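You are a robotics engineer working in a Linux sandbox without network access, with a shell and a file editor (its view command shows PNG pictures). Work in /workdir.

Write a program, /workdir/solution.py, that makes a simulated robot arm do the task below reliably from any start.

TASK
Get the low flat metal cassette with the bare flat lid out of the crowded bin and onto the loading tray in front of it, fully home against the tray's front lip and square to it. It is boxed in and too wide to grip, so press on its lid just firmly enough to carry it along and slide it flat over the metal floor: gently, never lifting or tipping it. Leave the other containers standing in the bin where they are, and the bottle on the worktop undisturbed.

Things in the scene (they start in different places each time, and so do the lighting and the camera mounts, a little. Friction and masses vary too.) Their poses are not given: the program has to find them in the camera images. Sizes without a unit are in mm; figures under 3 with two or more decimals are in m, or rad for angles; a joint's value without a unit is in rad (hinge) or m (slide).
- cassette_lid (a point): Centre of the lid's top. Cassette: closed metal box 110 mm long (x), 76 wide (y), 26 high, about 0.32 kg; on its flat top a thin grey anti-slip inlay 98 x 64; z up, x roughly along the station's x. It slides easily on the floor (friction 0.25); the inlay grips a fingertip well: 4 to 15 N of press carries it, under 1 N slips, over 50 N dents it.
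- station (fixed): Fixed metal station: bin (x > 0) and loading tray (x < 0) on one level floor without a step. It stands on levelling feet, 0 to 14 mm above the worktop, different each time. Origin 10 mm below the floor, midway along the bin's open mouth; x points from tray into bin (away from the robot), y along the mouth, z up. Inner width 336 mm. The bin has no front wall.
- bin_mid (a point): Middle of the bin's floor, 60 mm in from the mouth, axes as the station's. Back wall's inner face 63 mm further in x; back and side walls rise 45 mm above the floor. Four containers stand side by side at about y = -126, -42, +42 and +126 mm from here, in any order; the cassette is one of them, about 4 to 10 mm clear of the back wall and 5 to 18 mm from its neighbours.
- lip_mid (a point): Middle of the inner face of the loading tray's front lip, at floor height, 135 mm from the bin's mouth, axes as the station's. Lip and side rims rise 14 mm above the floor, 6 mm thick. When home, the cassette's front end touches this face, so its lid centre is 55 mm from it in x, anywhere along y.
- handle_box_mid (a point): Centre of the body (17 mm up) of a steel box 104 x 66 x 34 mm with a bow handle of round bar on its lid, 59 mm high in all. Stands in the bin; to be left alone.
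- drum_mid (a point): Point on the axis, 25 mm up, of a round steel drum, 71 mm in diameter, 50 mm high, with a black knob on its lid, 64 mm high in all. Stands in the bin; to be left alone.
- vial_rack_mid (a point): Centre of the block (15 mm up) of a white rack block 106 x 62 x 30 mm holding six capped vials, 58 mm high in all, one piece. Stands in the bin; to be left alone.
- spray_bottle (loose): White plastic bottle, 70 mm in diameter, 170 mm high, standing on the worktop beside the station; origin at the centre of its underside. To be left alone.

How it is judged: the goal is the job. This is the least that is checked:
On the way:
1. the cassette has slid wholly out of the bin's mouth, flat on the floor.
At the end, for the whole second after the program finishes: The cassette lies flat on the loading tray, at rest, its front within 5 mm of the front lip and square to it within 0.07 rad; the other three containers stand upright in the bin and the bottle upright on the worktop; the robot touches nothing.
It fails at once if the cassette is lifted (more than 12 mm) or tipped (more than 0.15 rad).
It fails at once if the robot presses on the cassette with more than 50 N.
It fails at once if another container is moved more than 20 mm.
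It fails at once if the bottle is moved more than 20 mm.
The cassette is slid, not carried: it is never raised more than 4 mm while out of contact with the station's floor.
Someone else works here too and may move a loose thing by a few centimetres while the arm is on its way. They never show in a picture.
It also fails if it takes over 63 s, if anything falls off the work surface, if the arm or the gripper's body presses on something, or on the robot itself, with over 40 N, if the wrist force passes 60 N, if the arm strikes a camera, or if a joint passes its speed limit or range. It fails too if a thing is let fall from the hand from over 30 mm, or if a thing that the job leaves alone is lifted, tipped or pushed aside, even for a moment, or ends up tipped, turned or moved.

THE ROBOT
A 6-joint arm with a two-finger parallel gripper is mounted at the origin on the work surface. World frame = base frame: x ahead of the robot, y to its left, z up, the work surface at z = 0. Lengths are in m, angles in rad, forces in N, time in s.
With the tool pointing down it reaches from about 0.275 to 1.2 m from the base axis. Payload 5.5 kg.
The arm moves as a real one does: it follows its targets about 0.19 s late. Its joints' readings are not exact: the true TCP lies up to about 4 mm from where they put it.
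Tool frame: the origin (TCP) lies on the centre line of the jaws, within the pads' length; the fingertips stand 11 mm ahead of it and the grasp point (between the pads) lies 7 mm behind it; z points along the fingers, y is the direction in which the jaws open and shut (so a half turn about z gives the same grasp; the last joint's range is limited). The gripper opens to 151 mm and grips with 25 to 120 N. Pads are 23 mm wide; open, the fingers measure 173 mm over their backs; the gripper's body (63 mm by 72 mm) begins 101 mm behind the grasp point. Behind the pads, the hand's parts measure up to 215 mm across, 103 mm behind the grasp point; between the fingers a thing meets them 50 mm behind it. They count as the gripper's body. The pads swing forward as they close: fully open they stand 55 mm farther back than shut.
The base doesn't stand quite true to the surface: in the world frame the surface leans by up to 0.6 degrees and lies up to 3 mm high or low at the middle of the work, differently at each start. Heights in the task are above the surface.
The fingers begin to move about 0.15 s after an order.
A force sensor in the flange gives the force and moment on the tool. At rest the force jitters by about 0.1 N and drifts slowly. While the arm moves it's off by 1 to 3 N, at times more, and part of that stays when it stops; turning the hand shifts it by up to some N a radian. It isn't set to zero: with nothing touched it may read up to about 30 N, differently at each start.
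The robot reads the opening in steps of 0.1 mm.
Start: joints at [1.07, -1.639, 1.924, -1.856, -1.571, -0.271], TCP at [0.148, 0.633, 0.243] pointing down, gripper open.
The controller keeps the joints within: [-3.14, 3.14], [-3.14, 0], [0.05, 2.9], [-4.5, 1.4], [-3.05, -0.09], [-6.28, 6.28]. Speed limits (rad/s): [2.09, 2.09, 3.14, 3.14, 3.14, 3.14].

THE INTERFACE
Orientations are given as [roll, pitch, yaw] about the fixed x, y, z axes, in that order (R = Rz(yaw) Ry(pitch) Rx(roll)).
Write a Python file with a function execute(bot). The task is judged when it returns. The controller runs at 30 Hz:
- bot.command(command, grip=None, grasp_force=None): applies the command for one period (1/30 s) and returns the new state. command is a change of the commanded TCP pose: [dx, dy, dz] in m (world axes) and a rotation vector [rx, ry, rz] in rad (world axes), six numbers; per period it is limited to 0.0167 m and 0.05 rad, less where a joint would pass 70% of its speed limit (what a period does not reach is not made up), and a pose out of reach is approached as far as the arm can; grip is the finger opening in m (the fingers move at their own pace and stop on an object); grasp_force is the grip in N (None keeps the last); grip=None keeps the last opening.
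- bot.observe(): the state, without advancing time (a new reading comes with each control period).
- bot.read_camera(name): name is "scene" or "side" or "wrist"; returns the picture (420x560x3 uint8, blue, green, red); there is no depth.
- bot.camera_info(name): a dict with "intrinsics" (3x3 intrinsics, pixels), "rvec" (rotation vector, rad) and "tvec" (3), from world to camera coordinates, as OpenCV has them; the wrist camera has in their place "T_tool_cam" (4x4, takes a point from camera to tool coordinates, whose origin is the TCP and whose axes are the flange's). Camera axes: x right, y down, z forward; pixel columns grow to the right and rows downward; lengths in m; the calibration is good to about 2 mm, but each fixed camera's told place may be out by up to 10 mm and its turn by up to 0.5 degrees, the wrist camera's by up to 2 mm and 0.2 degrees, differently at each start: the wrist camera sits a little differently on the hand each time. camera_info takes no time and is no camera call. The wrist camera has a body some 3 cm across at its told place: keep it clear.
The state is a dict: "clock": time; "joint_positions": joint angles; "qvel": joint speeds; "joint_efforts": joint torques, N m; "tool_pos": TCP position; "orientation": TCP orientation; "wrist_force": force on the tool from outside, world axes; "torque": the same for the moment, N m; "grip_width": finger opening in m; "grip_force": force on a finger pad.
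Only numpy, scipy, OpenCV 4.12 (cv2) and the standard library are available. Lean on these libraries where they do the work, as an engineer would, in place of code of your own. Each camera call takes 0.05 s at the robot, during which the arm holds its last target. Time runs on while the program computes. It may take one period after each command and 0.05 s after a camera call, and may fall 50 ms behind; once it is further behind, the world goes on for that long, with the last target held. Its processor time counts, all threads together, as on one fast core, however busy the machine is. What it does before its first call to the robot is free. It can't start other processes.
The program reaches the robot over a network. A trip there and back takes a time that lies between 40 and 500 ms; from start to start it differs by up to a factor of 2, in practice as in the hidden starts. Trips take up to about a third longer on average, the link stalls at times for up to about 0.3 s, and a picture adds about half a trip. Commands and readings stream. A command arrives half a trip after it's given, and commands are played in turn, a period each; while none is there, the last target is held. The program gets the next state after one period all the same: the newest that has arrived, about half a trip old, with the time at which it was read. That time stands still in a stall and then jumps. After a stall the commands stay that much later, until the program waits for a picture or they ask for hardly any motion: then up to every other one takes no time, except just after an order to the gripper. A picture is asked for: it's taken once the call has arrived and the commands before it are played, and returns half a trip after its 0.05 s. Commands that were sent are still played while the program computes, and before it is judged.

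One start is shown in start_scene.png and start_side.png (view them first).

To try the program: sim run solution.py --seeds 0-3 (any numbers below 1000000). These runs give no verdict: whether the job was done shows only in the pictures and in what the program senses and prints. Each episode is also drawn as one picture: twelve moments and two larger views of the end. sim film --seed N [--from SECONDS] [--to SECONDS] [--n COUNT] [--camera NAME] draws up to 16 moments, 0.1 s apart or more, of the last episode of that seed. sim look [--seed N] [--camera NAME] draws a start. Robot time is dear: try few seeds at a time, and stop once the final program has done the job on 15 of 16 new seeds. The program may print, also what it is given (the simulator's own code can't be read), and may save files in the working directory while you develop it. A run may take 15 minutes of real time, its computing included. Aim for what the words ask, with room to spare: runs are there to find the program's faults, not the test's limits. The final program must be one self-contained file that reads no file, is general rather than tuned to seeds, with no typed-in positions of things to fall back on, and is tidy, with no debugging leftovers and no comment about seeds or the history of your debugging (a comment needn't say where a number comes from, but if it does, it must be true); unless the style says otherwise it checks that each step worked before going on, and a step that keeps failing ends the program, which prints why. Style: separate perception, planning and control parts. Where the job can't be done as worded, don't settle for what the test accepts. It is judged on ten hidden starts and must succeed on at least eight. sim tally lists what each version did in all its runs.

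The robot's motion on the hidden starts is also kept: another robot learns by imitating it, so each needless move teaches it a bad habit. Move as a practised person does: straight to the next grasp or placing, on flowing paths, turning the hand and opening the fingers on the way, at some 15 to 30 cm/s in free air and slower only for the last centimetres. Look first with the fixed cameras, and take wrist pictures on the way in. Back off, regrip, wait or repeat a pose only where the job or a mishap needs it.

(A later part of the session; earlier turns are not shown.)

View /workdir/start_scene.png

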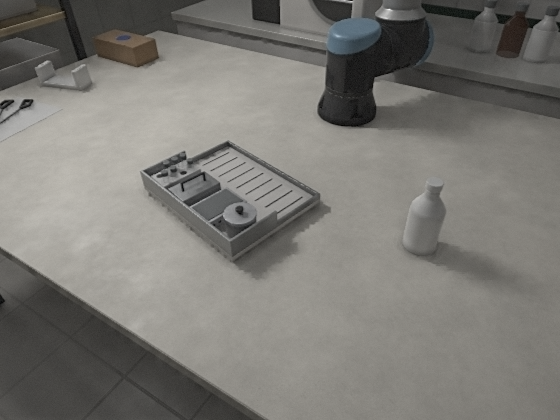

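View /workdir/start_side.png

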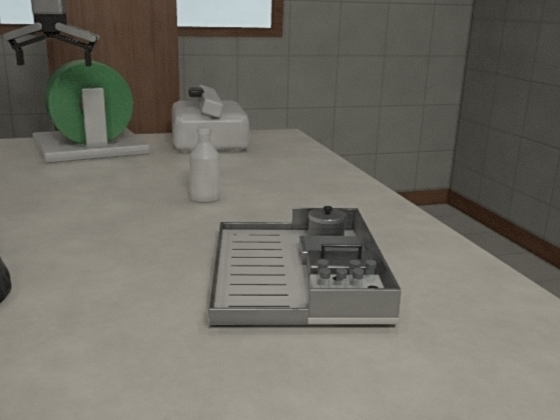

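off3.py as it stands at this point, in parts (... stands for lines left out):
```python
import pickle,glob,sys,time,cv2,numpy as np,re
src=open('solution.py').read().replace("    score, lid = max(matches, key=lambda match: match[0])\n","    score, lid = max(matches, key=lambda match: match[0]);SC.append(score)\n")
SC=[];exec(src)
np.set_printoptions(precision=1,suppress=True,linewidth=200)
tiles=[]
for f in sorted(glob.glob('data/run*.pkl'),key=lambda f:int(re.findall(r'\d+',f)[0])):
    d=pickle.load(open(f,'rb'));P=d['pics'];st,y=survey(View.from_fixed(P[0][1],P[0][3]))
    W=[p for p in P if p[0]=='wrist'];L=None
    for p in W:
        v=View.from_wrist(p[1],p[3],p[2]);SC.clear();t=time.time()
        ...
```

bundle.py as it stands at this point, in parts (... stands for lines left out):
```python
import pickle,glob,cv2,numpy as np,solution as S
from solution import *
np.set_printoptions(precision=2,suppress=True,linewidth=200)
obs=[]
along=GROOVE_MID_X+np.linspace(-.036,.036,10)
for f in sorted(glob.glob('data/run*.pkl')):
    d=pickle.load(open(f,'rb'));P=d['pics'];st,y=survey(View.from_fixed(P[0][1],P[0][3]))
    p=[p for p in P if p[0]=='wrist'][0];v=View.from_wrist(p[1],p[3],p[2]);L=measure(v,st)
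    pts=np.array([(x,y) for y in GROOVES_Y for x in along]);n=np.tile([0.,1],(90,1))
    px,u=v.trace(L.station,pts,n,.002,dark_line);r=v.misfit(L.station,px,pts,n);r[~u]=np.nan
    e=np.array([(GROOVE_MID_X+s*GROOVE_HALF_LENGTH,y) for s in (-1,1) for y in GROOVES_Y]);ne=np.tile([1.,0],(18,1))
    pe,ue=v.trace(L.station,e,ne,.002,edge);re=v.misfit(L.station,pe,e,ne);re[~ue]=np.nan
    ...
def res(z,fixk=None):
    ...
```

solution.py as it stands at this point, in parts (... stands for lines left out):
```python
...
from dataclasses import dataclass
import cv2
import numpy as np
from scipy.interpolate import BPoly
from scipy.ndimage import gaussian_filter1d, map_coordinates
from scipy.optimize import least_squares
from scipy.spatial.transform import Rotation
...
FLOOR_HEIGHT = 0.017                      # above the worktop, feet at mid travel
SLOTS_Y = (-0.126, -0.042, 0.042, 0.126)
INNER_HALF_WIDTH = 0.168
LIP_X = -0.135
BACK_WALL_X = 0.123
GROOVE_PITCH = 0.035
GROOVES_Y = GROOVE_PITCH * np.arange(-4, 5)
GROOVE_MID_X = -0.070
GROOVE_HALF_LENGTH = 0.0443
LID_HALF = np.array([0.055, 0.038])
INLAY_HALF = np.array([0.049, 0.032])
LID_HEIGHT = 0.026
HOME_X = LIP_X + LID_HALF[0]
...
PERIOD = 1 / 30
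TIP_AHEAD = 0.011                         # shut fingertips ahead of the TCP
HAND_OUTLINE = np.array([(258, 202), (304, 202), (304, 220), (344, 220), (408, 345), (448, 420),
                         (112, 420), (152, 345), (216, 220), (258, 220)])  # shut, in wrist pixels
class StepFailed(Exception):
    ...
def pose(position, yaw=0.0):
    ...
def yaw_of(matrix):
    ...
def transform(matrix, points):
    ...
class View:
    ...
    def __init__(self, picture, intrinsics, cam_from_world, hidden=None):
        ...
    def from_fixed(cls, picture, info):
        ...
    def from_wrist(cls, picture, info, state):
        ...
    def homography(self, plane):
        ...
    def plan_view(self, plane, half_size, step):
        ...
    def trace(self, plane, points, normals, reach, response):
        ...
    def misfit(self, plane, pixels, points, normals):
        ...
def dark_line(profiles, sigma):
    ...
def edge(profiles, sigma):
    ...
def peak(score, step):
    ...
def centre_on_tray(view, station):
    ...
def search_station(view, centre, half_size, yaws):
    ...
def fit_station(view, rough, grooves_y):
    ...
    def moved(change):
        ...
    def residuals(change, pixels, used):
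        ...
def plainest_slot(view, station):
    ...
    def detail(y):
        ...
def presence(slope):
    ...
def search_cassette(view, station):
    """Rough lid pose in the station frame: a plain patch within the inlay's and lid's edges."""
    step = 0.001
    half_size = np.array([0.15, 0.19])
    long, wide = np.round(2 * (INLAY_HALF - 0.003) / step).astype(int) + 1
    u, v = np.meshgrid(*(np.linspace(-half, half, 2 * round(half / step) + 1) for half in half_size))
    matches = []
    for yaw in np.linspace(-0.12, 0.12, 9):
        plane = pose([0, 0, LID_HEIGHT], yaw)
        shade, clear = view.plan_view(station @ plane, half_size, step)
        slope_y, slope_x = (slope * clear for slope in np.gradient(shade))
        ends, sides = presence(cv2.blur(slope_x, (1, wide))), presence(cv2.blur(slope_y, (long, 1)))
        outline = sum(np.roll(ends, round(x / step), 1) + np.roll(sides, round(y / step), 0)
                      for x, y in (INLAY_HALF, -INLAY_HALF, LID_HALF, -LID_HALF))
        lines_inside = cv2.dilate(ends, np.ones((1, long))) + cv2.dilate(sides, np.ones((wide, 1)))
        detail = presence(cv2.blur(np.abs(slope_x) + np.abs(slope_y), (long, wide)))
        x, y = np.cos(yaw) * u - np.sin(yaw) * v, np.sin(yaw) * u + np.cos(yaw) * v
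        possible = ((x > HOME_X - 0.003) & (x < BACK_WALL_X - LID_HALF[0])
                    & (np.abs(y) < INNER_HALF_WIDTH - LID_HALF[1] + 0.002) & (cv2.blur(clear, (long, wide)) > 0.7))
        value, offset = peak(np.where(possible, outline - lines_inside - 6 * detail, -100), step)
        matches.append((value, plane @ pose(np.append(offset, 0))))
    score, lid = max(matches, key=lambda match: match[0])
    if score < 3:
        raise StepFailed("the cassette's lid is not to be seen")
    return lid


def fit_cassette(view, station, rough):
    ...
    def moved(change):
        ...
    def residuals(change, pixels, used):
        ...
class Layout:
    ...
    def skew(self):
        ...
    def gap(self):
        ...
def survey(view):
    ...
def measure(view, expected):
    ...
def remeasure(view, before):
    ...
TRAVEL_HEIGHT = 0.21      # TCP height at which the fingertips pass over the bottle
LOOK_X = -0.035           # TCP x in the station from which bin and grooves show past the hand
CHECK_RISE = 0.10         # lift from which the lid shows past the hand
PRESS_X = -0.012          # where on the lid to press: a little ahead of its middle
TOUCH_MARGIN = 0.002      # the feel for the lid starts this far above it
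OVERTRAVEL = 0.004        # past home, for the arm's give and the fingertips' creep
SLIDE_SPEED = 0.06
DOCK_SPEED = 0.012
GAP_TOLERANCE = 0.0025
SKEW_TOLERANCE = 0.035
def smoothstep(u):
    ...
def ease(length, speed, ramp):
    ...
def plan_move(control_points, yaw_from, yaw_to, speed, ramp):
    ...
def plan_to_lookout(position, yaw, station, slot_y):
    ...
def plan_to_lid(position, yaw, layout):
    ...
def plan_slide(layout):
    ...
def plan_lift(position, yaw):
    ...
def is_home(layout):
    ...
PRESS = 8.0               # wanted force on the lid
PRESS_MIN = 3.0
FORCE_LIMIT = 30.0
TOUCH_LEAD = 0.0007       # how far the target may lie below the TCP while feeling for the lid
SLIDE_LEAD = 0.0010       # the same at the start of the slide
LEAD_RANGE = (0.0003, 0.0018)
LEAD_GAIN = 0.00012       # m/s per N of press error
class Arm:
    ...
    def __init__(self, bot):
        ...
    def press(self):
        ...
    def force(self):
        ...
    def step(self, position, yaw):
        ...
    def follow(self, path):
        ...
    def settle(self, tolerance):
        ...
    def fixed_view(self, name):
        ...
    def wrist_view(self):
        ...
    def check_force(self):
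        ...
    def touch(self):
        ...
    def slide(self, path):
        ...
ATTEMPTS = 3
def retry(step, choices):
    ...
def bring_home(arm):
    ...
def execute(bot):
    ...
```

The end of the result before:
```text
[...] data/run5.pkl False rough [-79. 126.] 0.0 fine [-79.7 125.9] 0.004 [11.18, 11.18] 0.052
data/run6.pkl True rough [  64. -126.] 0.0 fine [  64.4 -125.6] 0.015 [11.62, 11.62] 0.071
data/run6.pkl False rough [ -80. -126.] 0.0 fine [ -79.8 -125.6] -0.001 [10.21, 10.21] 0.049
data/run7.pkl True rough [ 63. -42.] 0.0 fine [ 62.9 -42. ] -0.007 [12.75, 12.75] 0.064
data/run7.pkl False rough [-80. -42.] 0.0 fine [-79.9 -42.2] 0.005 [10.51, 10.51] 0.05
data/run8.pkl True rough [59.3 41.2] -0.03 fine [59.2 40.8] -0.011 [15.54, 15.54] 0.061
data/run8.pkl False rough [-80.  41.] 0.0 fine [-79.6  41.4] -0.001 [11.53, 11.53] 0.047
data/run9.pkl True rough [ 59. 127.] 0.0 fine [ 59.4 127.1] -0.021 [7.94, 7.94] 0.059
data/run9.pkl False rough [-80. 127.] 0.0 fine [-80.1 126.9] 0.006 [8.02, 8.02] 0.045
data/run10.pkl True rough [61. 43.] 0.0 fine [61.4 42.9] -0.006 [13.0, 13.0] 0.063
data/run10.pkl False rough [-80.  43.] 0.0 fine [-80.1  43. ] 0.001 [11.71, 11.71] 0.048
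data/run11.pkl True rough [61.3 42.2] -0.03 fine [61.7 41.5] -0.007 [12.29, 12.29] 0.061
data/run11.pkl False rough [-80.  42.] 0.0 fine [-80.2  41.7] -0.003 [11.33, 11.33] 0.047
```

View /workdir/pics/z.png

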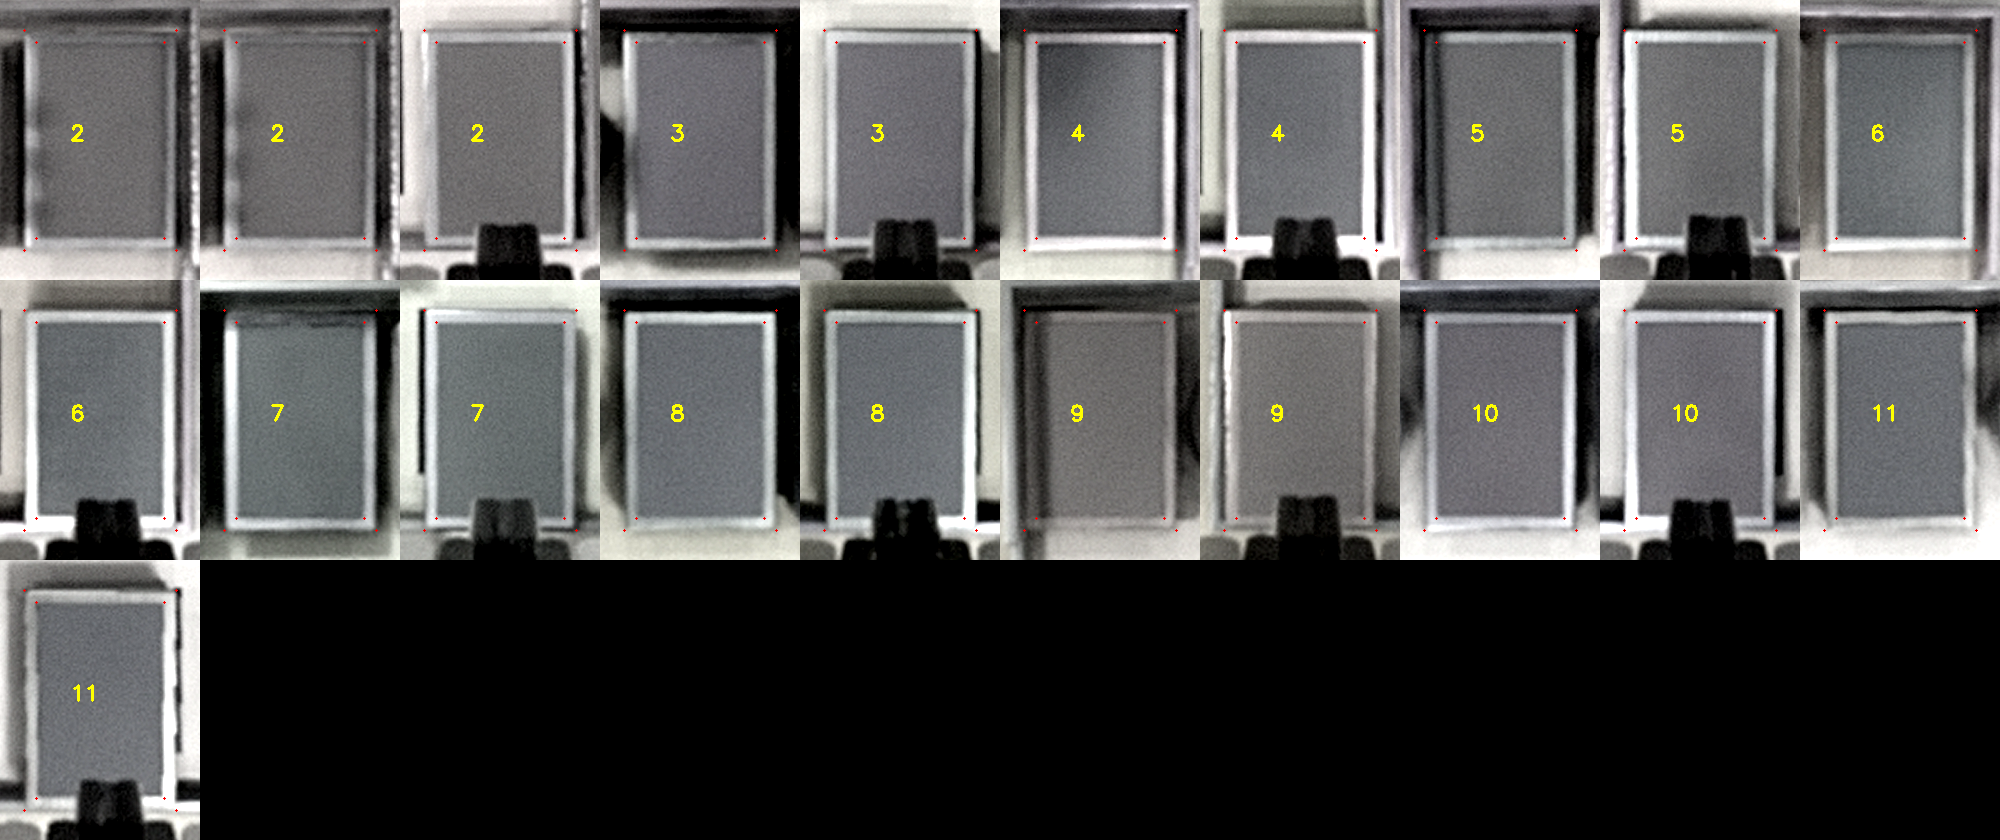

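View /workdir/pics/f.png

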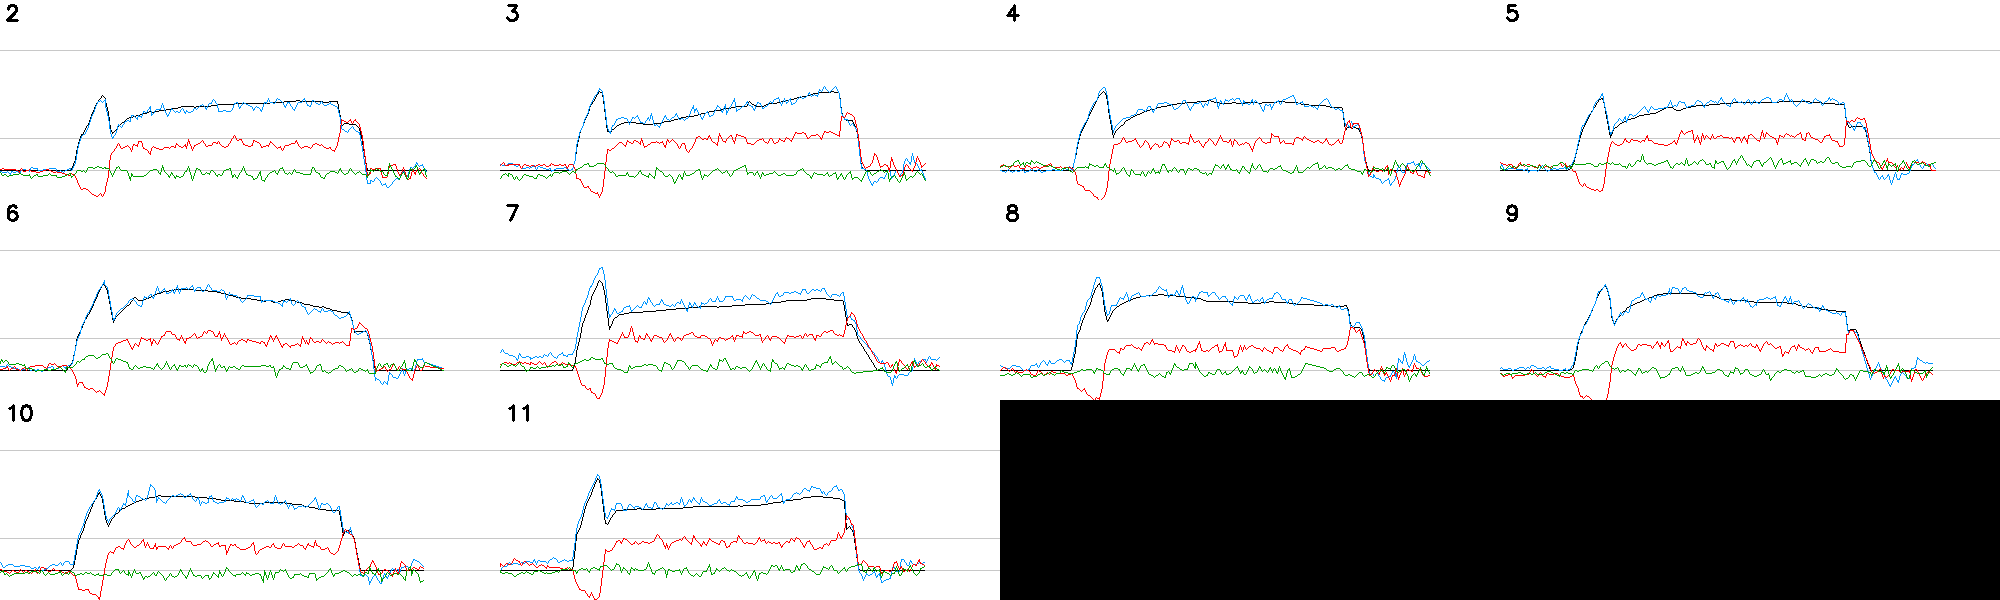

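```bash
cd /workdir; cat > off4.py <<'E'
import pickle,glob,cv2,numpy as np
src=open('solution.py').read().replace("    if score < 3:\n","    SC.append(score)\n    if False:\n").replace("np.where(possible, outline","np.where(possible&(np.hypot(x-EX[0],y-EX[1])>EX[2]), outline")
SC=[];EX=[9,9,0];exec(src)
for f in sorted(glob.glob('data/run*.pkl')):
    d=pickle.load(open(f,'rb'));P=d['pics'];st,y=survey(View.from_fixed(P[0][1],P[0][3]))
    W=[p for p in P if p[0]=='wrist'];o=[]
    for i,p in enumerate((W[0],W[-1])):
        v=View.from_wrist(p[1],p[3],p[2]);EX[:]=9,9,0;SC.clear()
        L=measure(v,st) if i==0 else remeasure(v,L)
        for r in (.004,.025):
            EX[:]=*L.lid[:2,3],r;search_cassette(v,L.station)
        o.append(np.round(SC,1))
    print(f,*o)
E
python3 off4.py
cat solution.py > rec.py; cat >> rec.py <<'E'
_ps=plan_slide;_n=[0]
def plan_slide(layout):
    p=_ps(layout);_n[0]+=1
    if _n[0]==1:
        p=p[:-32];k=len(p)
        p=[(a,y+0.12*float(smoothstep((i-k+12)/12))) for i,(a,y) in enumerate(p)]
    return p
E
sim run rec.py --seeds 10
sim film --seed 7 --n 2 --camera scene
```

```text
data/run10.pkl [13.   9.8  2.8] [11.7  6.6  2.5]
data/run11.pkl [12.3  6.6  0.1] [11.3  6.8  1.9]
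data/run2.pkl [8.9 5.9 0.3] [7.2 3.4 1.3]
data/run3.pkl [14.8 12.2  2.9] [9.6 4.8 2.8]
data/run4.pkl [14.3  8.4 -0.9] [11.3  5.8  0.8]
data/run5.pkl [10.4  9.3  0.5] [11.2  8.   0.9]
data/run6.pkl [11.6  6.3 -0.4] [10.2  5.6  1.1]
data/run7.pkl [12.7  9.1  2.2] [10.5  4.7  4.6]
data/run8.pkl [15.5 11.4  0.5] [11.5  7.3  2. ]
data/run9.pkl [7.9 6.7 0.5] [8.  5.7 0.2]
seed 10: ran (18.92 s, 0.26 s of it while the program computed)
  peaks (forces smoothed over 0.04 s; joint_speed as a share of its limit): {'wrist_N': 11.17, 'joint_speed': 0.3}
  printed:
    The cassette is 17.4 mm from the lip and 0.100 rad off square.
    The cassette is 0.1 mm from the lip and 0.002 rad off square.
    Done.
seed 10 drawn, picture: /workdir/pics/film_27_10.png
1 run
picture: /workdir/pics/part_0_7.png
```

View /workdir/pics/film_27_10.png

View /workdir/pics/part_0_7.png

```bash
cd /workdir; sed -n '/^def presence/,$p' solution.py
```

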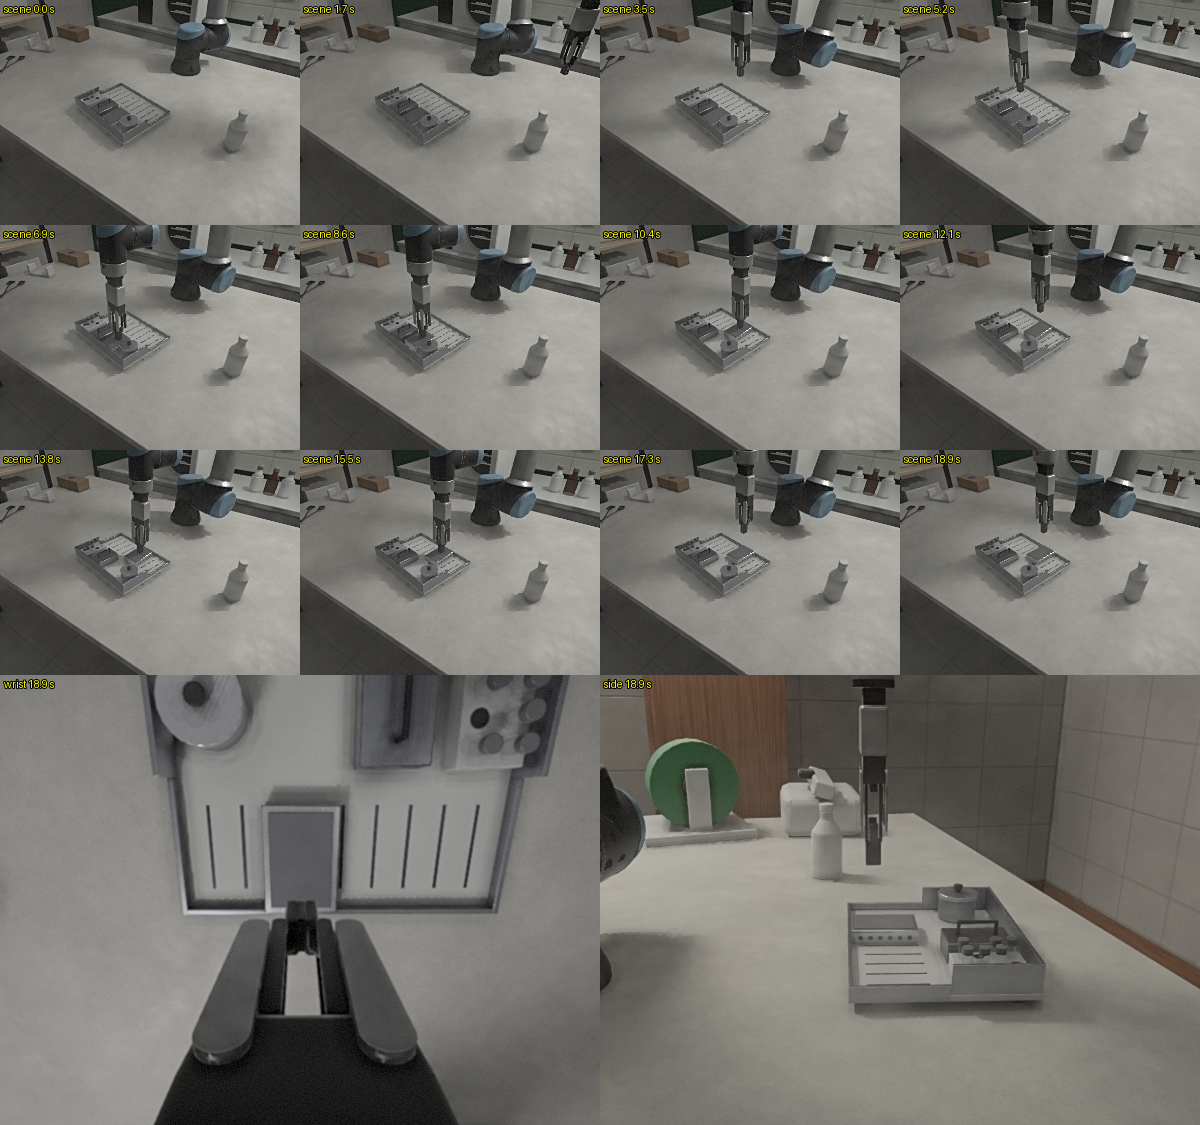

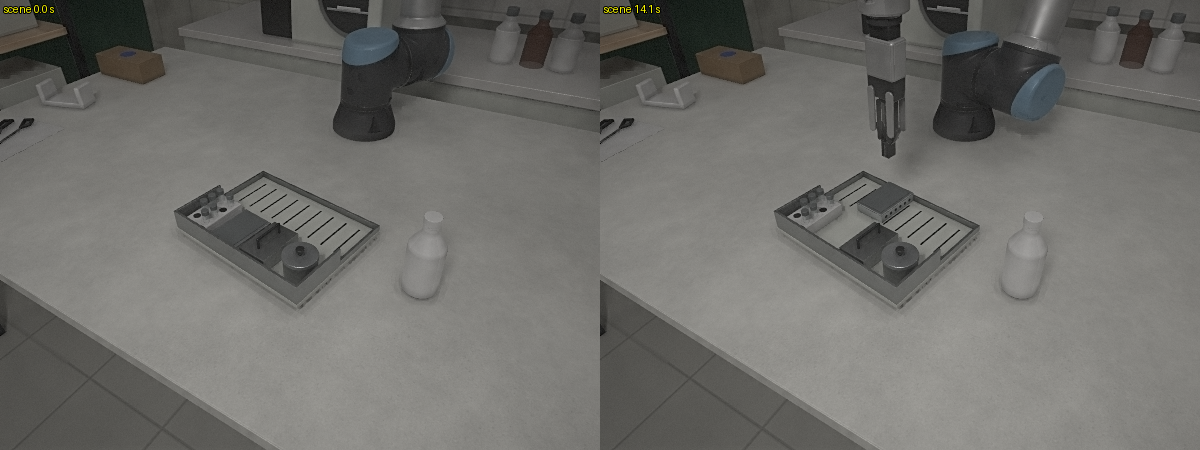

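```text
def presence(slope):
    """Evidence of an edge; it levels off, so that one strong edge cannot outvote several faint ones."""
    return np.log1p(np.abs(slope) / 0.002)


def search_cassette(view, station):
    """Rough lid pose in the station frame: a plain patch within the inlay's and lid's edges."""
    step = 0.001
    half_size = np.array([0.15, 0.19])
    long, wide = np.round(2 * (INLAY_HALF - 0.003) / step).astype(int) + 1
    u, v = np.meshgrid(*(np.linspace(-half, half, 2 * round(half / step) + 1) for half in half_size))
    matches = []
    for yaw in np.linspace(-0.12, 0.12, 9):
        plane = pose([0, 0, LID_HEIGHT], yaw)
        shade, clear = view.plan_view(station @ plane, half_size, step)
        slope_y, slope_x = (slope * clear for slope in np.gradient(shade))
        ends, sides = presence(cv2.blur(slope_x, (1, wide))), presence(cv2.blur(slope_y, (long, 1)))
        outline = sum(np.roll(ends, round(x / step), 1) + np.roll(sides, round(y / step), 0)
                      for x, y in (INLAY_HALF, -INLAY_HALF, LID_HALF, -LID_HALF))
        lines_inside = cv2.dilate(ends, np.ones((1, long))) + cv2.dilate(sides, np.ones((wide, 1)))
        detail = presence(cv2.blur(np.abs(slope_x) + np.abs(slope_y), (long, wide)))
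        x, y = np.cos(yaw) * u - np.sin(yaw) * v, np.sin(yaw) * u + np.cos(yaw) * v
        possible = ((x > HOME_X - 0.003) & (x < BACK_WALL_X - LID_HALF[0])
                    & (np.abs(y) < INNER_HALF_WIDTH - LID_HALF[1] + 0.002) & (cv2.blur(clear, (long, wide)) > 0.7))
        value, offset = peak(np.where(possible, outline - lines_inside - 6 * detail, -100), step)
        matches.append((value, plane @ pose(np.append(offset, 0))))
    score, lid = max(matches, key=lambda match: match[0])
    if score < 3:
        raise StepFailed("the cassette's lid is not to be seen")
    return lid


def fit_cassette(view, station, rough):
    """Lid pose in the station frame from the edges of the inlay and of the lid."""
    normals = np.repeat([(1.0, 0.0), (-1.0, 0.0), (0.0, 1.0), (0.0, -1.0)], 16, axis=0)
    square = normals + np.tile(np.linspace(-0.85, 0.85, 16), 4)[:, None] * normals[:, ::-1]
    points, normals = np.vstack([square * INLAY_HALF, square * LID_HALF]), np.vstack([normals, normals])

    def moved(change):
        return rough @ pose([change[0], change[1], 0], change[2])

    def residuals(change, pixels, used):
        return view.misfit(station @ moved(change), pixels, points, normals)[used] * 1e3

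    change = np.zeros(3)
    for reach in (0.0025, 0.002):
        pixels, used = view.trace(station @ moved(change), points, normals, reach, edge)
        if used.sum() < 32:
            raise StepFailed("too little of the lid's outline is to be seen")
        change = least_squares(residuals, change, args=(pixels, used), loss="soft_l1", f_scale=0.3,
                               x_scale=0.01, ftol=1e-3).x
    return moved(change)


@dataclass
class Layout:
    station: np.ndarray   # pose in the world
    lid: np.ndarray       # pose in the station frame

    @property
    def skew(self):
        return yaw_of(self.lid)

    @property
    def gap(self):
        """From the middle of the cassette's front to the lip."""
        return transform(self.lid, [-LID_HALF[0], 0, 0])[0] - LIP_X


def survey(view):
    """Rough station pose and the cassette's likely slot from a fixed camera."""
    ahead_of_robot = np.array([0.6, 0.0, FLOOR_HEIGHT])
    station = search_station(view, ahead_of_robot, (0.42, 0.5), np.linspace(-0.6, 0.6, 41))
    return station, plainest_slot(view, station)


def measure(view, expected):
    """Station and cassette from a wrist view, given about where the station stands."""
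    tray = transform(expected, [GROOVE_MID_X, 0, 0])
    yaws = yaw_of(expected) + np.linspace(-0.06, 0.06, 7)
    station = fit_station(view, search_station(view, tray, (0.20, 0.24), yaws), GROOVES_Y)
    return Layout(station, fit_cassette(view, station, search_cassette(view, station)))


def remeasure(view, before):
    """Station and cassette after a slide, leaving out the grooves in the cassette's lane."""
    uncovered = GROOVES_Y[np.abs(GROOVES_Y - before.lid[1, 3]) > LID_HALF[1] + 0.012]
    station = fit_station(view, before.station, uncovered)
    return Layout(station, fit_cassette(view, station, search_cassette(view, station)))


# ------------------------------------------------------------------ planning

TRAVEL_HEIGHT = 0.21      # TCP height at which the fingertips pass over the bottle
LOOK_X = -0.035           # TCP x in the station from which bin and grooves show past the hand
CHECK_RISE = 0.10         # lift from which the lid shows past the hand
PRESS_X = -0.012          # where on the lid to press: a little ahead of its middle
TOUCH_MARGIN = 0.002      # the feel for the lid starts this far above it
OVERTRAVEL = 0.004        # past home, for the arm's give and the fingertips' creep
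SLIDE_SPEED = 0.06
DOCK_SPEED = 0.012
GAP_TOLERANCE = 0.0025
SKEW_TOLERANCE = 0.035


def smoothstep(u):
    u = np.clip(u, 0, 1)
    return u * u * (3 - 2 * u)


def ease(length, speed, ramp):
    """Share of a path covered at each period, cruising between smooth ramps."""
    duration = max(length / speed + ramp, 2 * ramp)
    t = np.linspace(0, duration, int(np.ceil(duration / PERIOD)) + 1)[1:]
    covered = np.cumsum(smoothstep(t / ramp) * smoothstep((duration - t) / ramp))
    return covered / covered[-1]


def plan_move(control_points, yaw_from, yaw_to, speed, ramp):
    """(position, yaw) at each period along a Bezier curve; the turn ends before the travel."""
    curve = BPoly(np.array(control_points)[:, None], [0, 1])
    u = np.linspace(0, 1, 200)
    arc = np.r_[0, np.cumsum(np.linalg.norm(np.diff(curve(u), axis=0), axis=1))]
    share = ease(arc[-1], speed, ramp)
    turn = smoothstep(np.linspace(0, 1.15, len(share)))
    return list(zip(curve(np.interp(share * arc[-1], arc, u)), yaw_from + (yaw_to - yaw_from) * turn))


def plan_to_lookout(position, yaw, station, slot_y):
    goal = transform(station, [LOOK_X, slot_y, 0])
    goal[2] = TRAVEL_HEIGHT
    return plan_move([position, goal], yaw, yaw_of(station), 0.29, 0.6)


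def plan_to_lid(position, yaw, layout):
    """Curve down to just above the pressing point, arriving from straight above."""
    lid = layout.station @ layout.lid
    goal = transform(lid, [PRESS_X, 0, TIP_AHEAD + TOUCH_MARGIN])
    above = goal + [0, 0, 0.7 * (position[2] - goal[2])]
    return plan_move([position, above, above, goal], yaw, yaw_of(lid), 0.19, 0.55)


def plan_slide(layout):
    """(position, yaw) of the fingertips at each period of the slide.

    The cassette is squared as it starts to move, runs straight out between its
    neighbours and slows for the last millimetres before the lip.
    """
    x, y = layout.lid[:2, 3]
    length = max(x - HOME_X, 0) + OVERTRAVEL
    travelled = [0.0]
    while travelled[-1] < length:
        left = length - travelled[-1]
        cruise = DOCK_SPEED + (SLIDE_SPEED - DOCK_SPEED) * smoothstep((left - OVERTRAVEL) / 0.025)
        speed = cruise * smoothstep(len(travelled) * PERIOD / 0.5)
        travelled.append(min(travelled[-1] + speed * PERIOD, length))
    path = []
    for distance in travelled[1:]:
        skew = layout.skew * (1 - smoothstep(distance / min(length, 0.05)))
        lid = layout.station @ pose([x - distance, y, LID_HEIGHT], skew)
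        path.append((transform(lid, [PRESS_X, 0, TIP_AHEAD]), yaw_of(lid)))
    return path


def plan_lift(position, yaw):
    return plan_move([position, position + [0, 0, CHECK_RISE]], yaw, yaw, 0.2, 0.45)


def is_home(layout):
    return abs(layout.gap) < GAP_TOLERANCE and abs(layout.skew) < SKEW_TOLERANCE


# ------------------------------------------------------------------- control

PRESS = 8.0               # wanted force on the lid
PRESS_MIN = 3.0
FORCE_LIMIT = 30.0
TOUCH_LEAD = 0.0007       # how far the target may lie below the TCP while feeling for the lid
SLIDE_LEAD = 0.0010       # the same at the start of the slide
LEAD_RANGE = (0.0003, 0.0018)
LEAD_GAIN = 0.00012       # m/s per N of press error


class Arm:
    """Streams targets to the robot, with the hand shut and pointing down.

    The arm gives like a spring, so the press is set by how far the target lies below
    the measured TCP. Bounding that lead bounds the force whatever the link's delay.
    """

    def __init__(self, bot):
        self.bot = bot
        self.state = bot.observe()
        self.position = np.array(self.state["tool_pos"])
        self.yaw = self.state["orientation"][2]
        self.force_zero = np.array(self.state["wrist_force"])

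    @property
    def press(self):
        """Force of the fingertips on the lid, shared by the two pads."""
        return 2 * self.state["grip_force"]

    @property
    def force(self):
        return self.state["wrist_force"] - self.force_zero

    def step(self, position, yaw):
        self.state = self.bot.command([*(position - self.position), 0, 0, yaw - self.yaw], grip=0.0)
        self.position, self.yaw = np.array(position), yaw

    def follow(self, path):
        for position, yaw in path:
            self.step(position, yaw)

    def settle(self, tolerance):
        for _ in range(60):
            if np.linalg.norm(self.state["tool_pos"] - self.position) < tolerance:
                return
            self.step(self.position, self.yaw)
        raise StepFailed("the arm does not reach its target")

    def fixed_view(self, name):
        return View.from_fixed(self.bot.read_camera(name), self.bot.camera_info(name))

    def wrist_view(self):
        self.settle(0.005)
        picture = self.bot.read_camera("wrist")
        self.state = self.bot.observe()
        self.force_zero = np.array(self.state["wrist_force"])
        return View.from_wrist(picture, self.bot.camera_info("wrist"), self.state)

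    def check_force(self):
        if max(self.press, np.linalg.norm(self.force)) > FORCE_LIMIT:
            raise StepFailed("the force on the hand is too high")

    def touch(self):
        """Sink until the fingertips bear on the lid."""
        lowest = self.position[2] - TOUCH_MARGIN - 0.008
        deadline = self.state["clock"] + 10
        while self.press < PRESS_MIN:
            self.check_force()
            if self.position[2] < lowest or self.state["clock"] > deadline:
                raise StepFailed("no lid was felt where it was seen")
            height = min(self.position[2], self.state["tool_pos"][2] - TOUCH_LEAD)
            self.step(np.append(self.position[:2], height), self.yaw)

    def slide(self, path):
        """Follow a path across the floor while holding the press."""
        lead, slack = SLIDE_LEAD, 0
        for index, (position, yaw) in enumerate(path):
            self.check_force()
            slack = slack + 1 if self.press < 1.0 else 0
            if slack * PERIOD > 0.7:
                raise StepFailed("the fingertips lost the lid")
            if index * PERIOD > 0.6:
                lead = np.clip(lead + LEAD_GAIN * (PRESS - self.press) * PERIOD, *LEAD_RANGE)
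            eased = TOUCH_LEAD + (lead - TOUCH_LEAD) * smoothstep(index * PERIOD / 0.3)
            self.step(np.append(position[:2], self.state["tool_pos"][2] - eased), yaw)


# ---------------------------------------------------------------------- task

ATTEMPTS = 3


def retry(step, choices):
    """Result of a step with the first of the choices that works."""
    for choice in choices:
        try:
            return step(choice)
        except StepFailed as failure:
            reason = failure
    raise reason


def bring_home(arm):
    station, slot_y = retry(lambda name: survey(arm.fixed_view(name)), ("scene", "side", "scene"))
    arm.follow(plan_to_lookout(arm.position, arm.yaw, station, slot_y))
    layout = retry(lambda _: measure(arm.wrist_view(), station), range(ATTEMPTS))
    for _ in range(ATTEMPTS):
        arm.follow(plan_to_lid(arm.position, arm.yaw, layout))
        try:
            arm.touch()
            arm.slide(plan_slide(layout))
        except StepFailed as failure:
            print(f"Slide broken off: {failure}.")
        arm.follow(plan_lift(arm.position, arm.yaw))
        layout = retry(lambda _: remeasure(arm.wrist_view(), layout), range(ATTEMPTS))
        print(f"The cassette is {layout.gap * 1e3:.1f} mm from the lip and {layout.skew:.3f} rad off square.")
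        if is_home(layout):
            return
    raise StepFailed(f"the cassette is not home after {ATTEMPTS} slides")


def execute(bot):
    try:
        bring_home(Arm(bot))
        print("Done.")
    except StepFailed as failure:
        print(f"Stopped: {failure}.")
```

```bash
cd /workdir; sim run solution.py --seeds 100-107 | tee fin1.txt
```

```text
seed 100: ran (14.62 s, 0.23 s of it while the program computed)
  peaks (forces smoothed over 0.04 s; joint_speed as a share of its limit): {'wrist_N': 10.54, 'joint_speed': 0.29}
  printed:
    The cassette is -0.2 mm from the lip and 0.000 rad off square.
    Done.
seed 101: ran (13.87 s, 0.23 s of it while the program computed)
  peaks (forces smoothed over 0.04 s; joint_speed as a share of its limit): {'wrist_N': 11.06, 'joint_speed': 0.3}
  printed:
    The cassette is 0.2 mm from the lip and 0.001 rad off square.
    Done.
seed 102: ran (12.68 s, 0.22 s of it while the program computed)
  peaks (forces smoothed over 0.04 s; joint_speed as a share of its limit): {'wrist_N': 9.35, 'joint_speed': 0.28}
  printed:
    The cassette is -0.2 mm from the lip and 0.001 rad off square.
    Done.
seed 103: ran (13.79 s, 0.21 s of it while the program computed)
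  peaks (forces smoothed over 0.04 s; joint_speed as a share of its limit): {'wrist_N': 10.15, 'joint_speed': 0.3}
  printed:
    The cassette is -0.2 mm from the lip and -0.000 rad off square.
    Done.
seed 104: ran (14.68 s, 0.2 s of it while the program computed)
  peaks (forces smoothed over 0.04 s; joint_speed as a share of its limit): {'wrist_N': 9.89, 'joint_speed': 0.31}
  printed:
    The cassette is -0.2 mm from the lip and -0.004 rad off square.
    Done.
seed 105: ran (14.72 s, 0.21 s of it while the program computed)
  peaks (forces smoothed over 0.04 s; joint_speed as a share of its limit): {'wrist_N': 10.96, 'joint_speed': 0.31}
  printed:
    The cassette is -0.2 mm from the lip and 0.002 rad off square.
    Done.
seed 106: ran (14.56 s, 0.21 s of it while the program computed)
  peaks (forces smoothed over 0.04 s; joint_speed as a share of its limit): {'wrist_N': 10.03, 'joint_speed': 0.29}
  printed:
    The cassette is -0.5 mm from the lip and 0.004 rad off square.
    Done.
seed 107: ran (13.48 s, 0.18 s of it while the program computed)
  peaks (forces smoothed over 0.04 s; joint_speed as a share of its limit): {'wrist_N': 10.28, 'joint_speed': 0.3}
  printed:
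    The cassette is -0.2 mm from the lip and 0.006 rad off square.
    Done.
seed 100 drawn, picture: /workdir/pics/film_35_100.png
seed 101 drawn, picture: /workdir/pics/film_35_101.png
seed 102 drawn, picture: /workdir/pics/film_35_102.png
seed 103 drawn, picture: /workdir/pics/film_35_103.png
seed 104 drawn, picture: /workdir/pics/film_35_104.png
seed 105 drawn, picture: /workdir/pics/film_35_105.png
seed 106 drawn, picture: /workdir/pics/film_35_106.png
seed 107 drawn, picture: /workdir/pics/film_35_107.png
8 run
```

```bash
cd /workdir; sim run solution.py --seeds 108-115 | tee fin2.txt | grep -v drawn
for s in $(seq 100 115); do sim film --seed $s --n 2 --camera scene; done > films.txt
python3 - <<'E'
import cv2,re,numpy as np,glob
T=[];Wv=[]
for s,f in zip(range(100,116),re.findall(r'/workdir\S+',open('films.txt').read())):
    im=cv2.imread(f);a,b=im[:,:600],im[:,600:]
    g=lambda x:cv2.cvtColor(x,cv2.COLOR_BGR2GRAY)
    o=np.dstack([g(b),g(b),g(a)])[130:340,130:520];o=cv2.convertScaleAbs(cv2.resize(o,None,fx=1.3,fy=1.3),alpha=1.5)
    cv2.putText(o,str(s),(5,20),0,.7,(0,255,255),2);T.append(o)
    w=cv2.imread(sorted(glob.glob(f'pics/film_*_{s}.png'))[-1])[675:975,50:550].copy();cv2.putText(w,str(s),(5,20),0,.7,(0,255,255),2);Wv.append(w)
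for n,A in (('d',T),('e',Wv)): cv2.imwrite(f'pics/{n}.png',np.vstack([np.hstack(A[i:i+4]) for i in range(0,16,4)]))
E
sim tally
```

View /workdir/pics/d.png

View /workdir/pics/e.png

```text
seed 108: ran (13.62 s, 0.2 s of it while the program computed)
  peaks (forces smoothed over 0.04 s; joint_speed as a share of its limit): {'wrist_N': 11.71, 'joint_speed': 0.34}
  printed:
    The cassette is -0.4 mm from the lip and -0.004 rad off square.
    Done.
seed 109: ran (13.86 s, 0.2 s of it while the program computed)
  peaks (forces smoothed over 0.04 s; joint_speed as a share of its limit): {'wrist_N': 11.85, 'joint_speed': 0.29}
  printed:
    The cassette is -0.0 mm from the lip and -0.001 rad off square.
    Done.
seed 110: ran (14.02 s, 0.22 s of it while the program computed)
  peaks (forces smoothed over 0.04 s; joint_speed as a share of its limit): {'wrist_N': 10.75, 'joint_speed': 0.29}
  printed:
    The cassette is 0.1 mm from the lip and -0.002 rad off square.
    Done.
seed 111: ran (14.51 s, 0.21 s of it while the program computed)
  peaks (forces smoothed over 0.04 s; joint_speed as a share of its limit): {'wrist_N': 9.68, 'joint_speed': 0.37}
  printed:
    The cassette is 0.5 mm from the lip and -0.001 rad off square.
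    Done.
seed 112: ran (14.34 s, 0.2 s of it while the program computed)
  peaks (forces smoothed over 0.04 s; joint_speed as a share of its limit): {'wrist_N': 11.1, 'joint_speed': 0.35}
  printed:
    The cassette is -0.2 mm from the lip and -0.003 rad off square.
    Done.
seed 113: ran (14.76 s, 0.19 s of it while the program computed)
  peaks (forces smoothed over 0.04 s; joint_speed as a share of its limit): {'wrist_N': 11.62, 'joint_speed': 0.31}
  printed:
    The cassette is 0.1 mm from the lip and 0.000 rad off square.
    Done.
seed 114: ran (13.53 s, 0.19 s of it while the program computed)
  peaks (forces smoothed over 0.04 s; joint_speed as a share of its limit): {'wrist_N': 9.8, 'joint_speed': 0.3}
  printed:
    The cassette is -0.0 mm from the lip and 0.000 rad off square.
    Done.
seed 115: ran (13.23 s, 0.2 s of it while the program computed)
  peaks (forces smoothed over 0.04 s; joint_speed as a share of its limit): {'wrist_N': 10.37, 'joint_speed': 0.32}
  printed:
    The cassette is -0.3 mm from the lip and 0.003 rad off square.
    Done.
8 run
version 1, probe0.py: 2 runs, on seeds 0-1; peak wrist force 0 N, highest fall 0 mm, largest shift of a thing to be left alone 0 mm
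version 2, probe0.py: 12 runs, on seeds 0-11; peak wrist force 0 N, highest fall 0 mm, largest shift of a thing to be left alone 0 mm
version 3, probe1.py: 2 runs, on seeds 0-1; peak wrist force 40 N, highest fall 0 mm, largest shift of a thing to be left alone 0 mm
version 4, dev.py: 4 runs, on seeds 2-5; peak wrist force 10 N, highest fall 0 mm, largest shift of a thing to be left alone 0 mm
version 5, dev.py: 6 runs, on seeds 6-11; peak wrist force 12 N, highest fall 0 mm, largest shift of a thing to be left alone 0 mm
version 6, rec.py: 1 runs, on seeds 10; peak wrist force 11 N, highest fall 0 mm, largest shift of a thing to be left alone 0 mm
version 7, solution.py as it stands: 16 runs, on seeds 100-115; peak wrist force 12 N, highest fall 0 mm, largest shift of a thing to be left alone 0 mm
```

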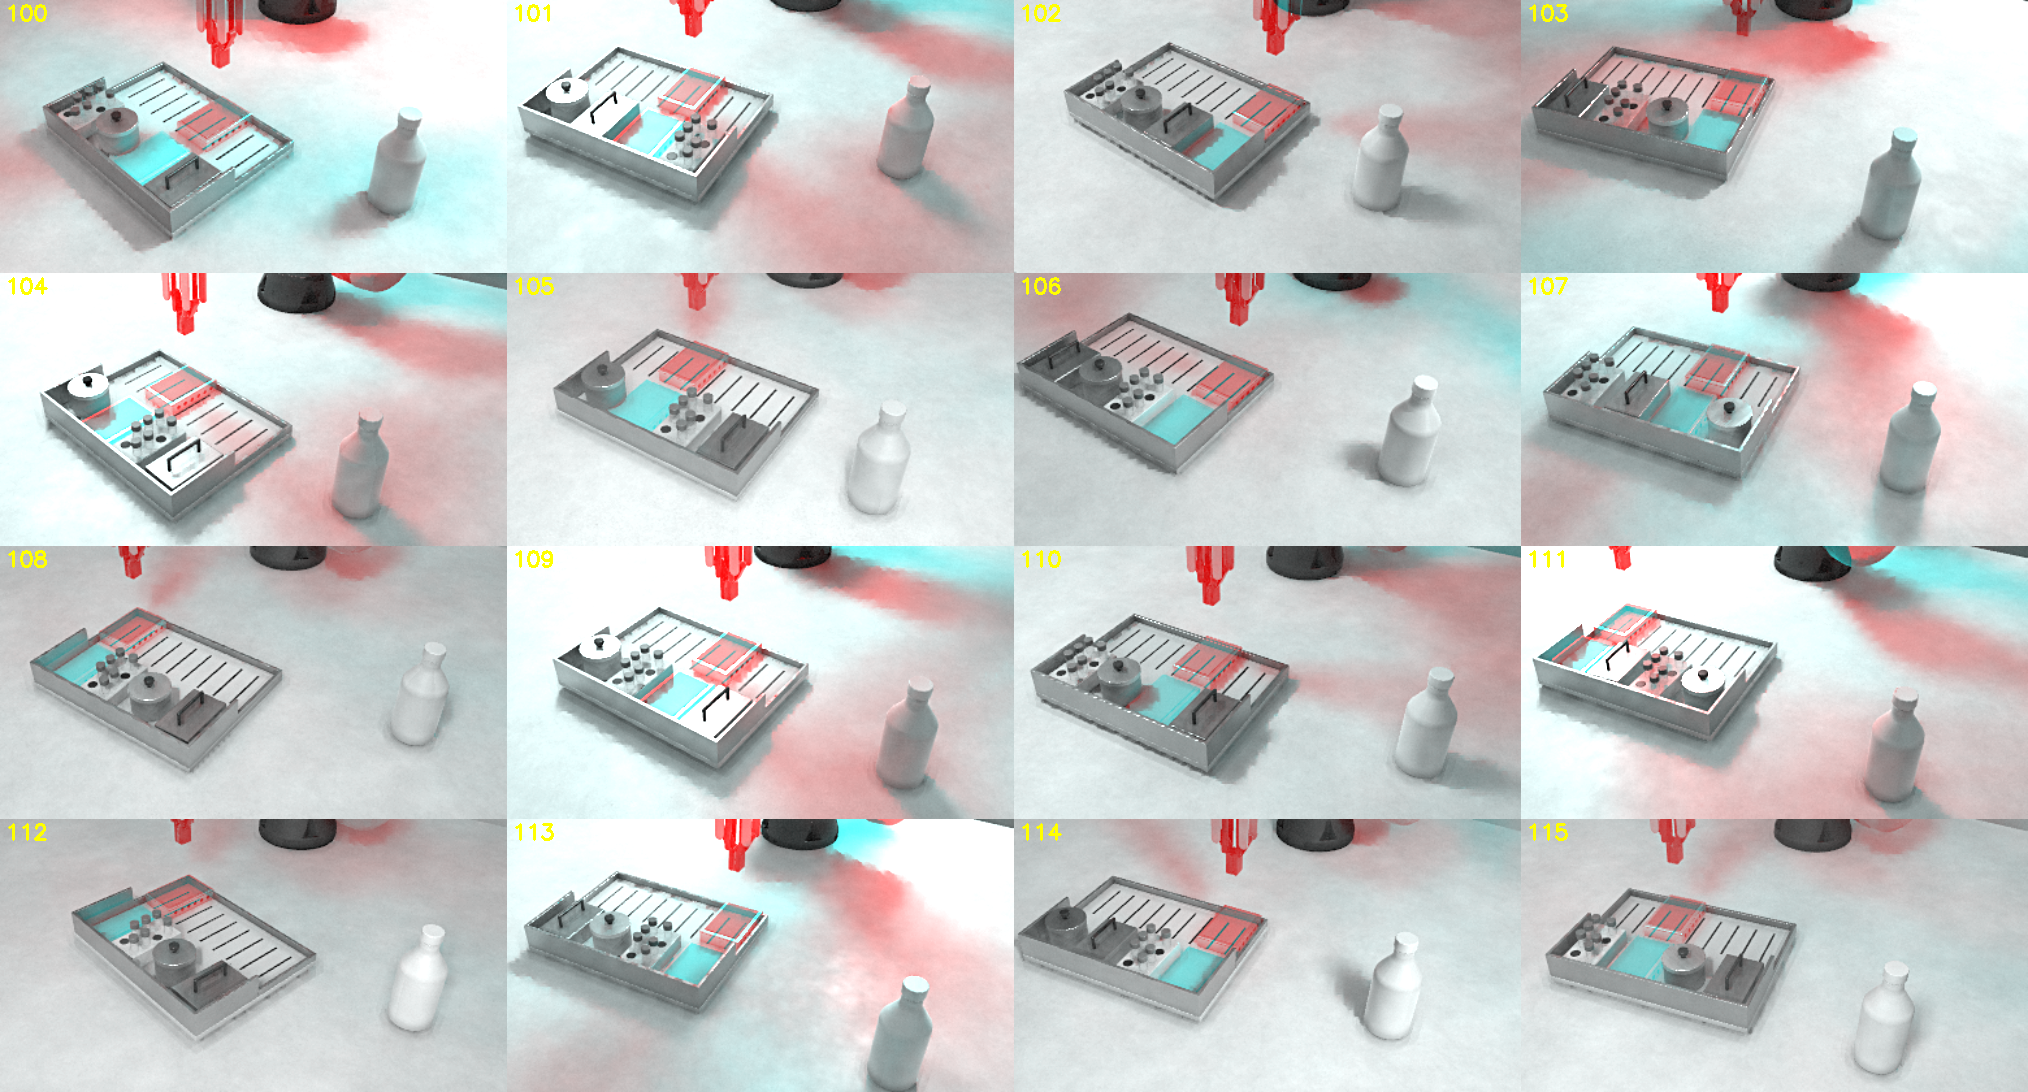

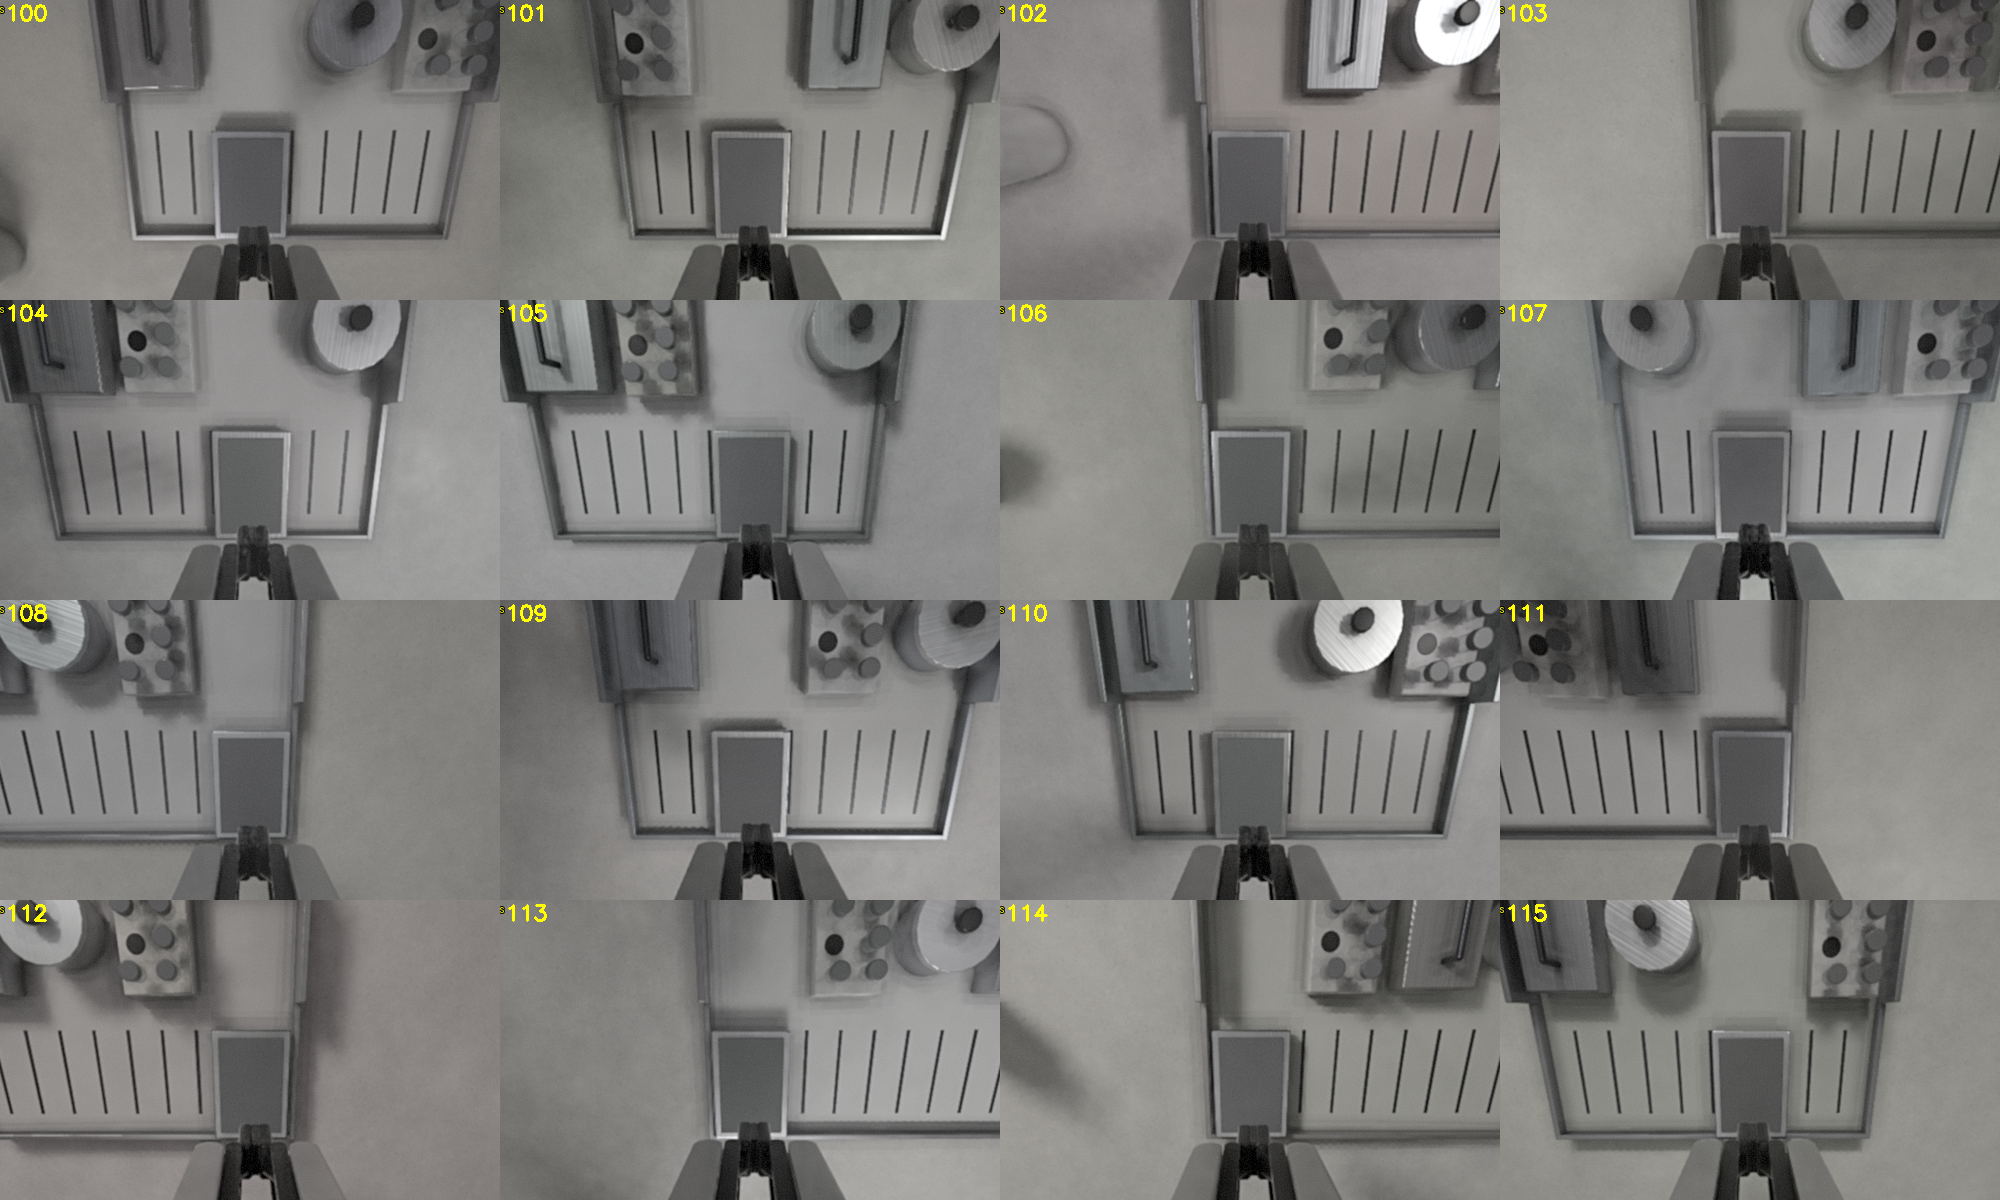

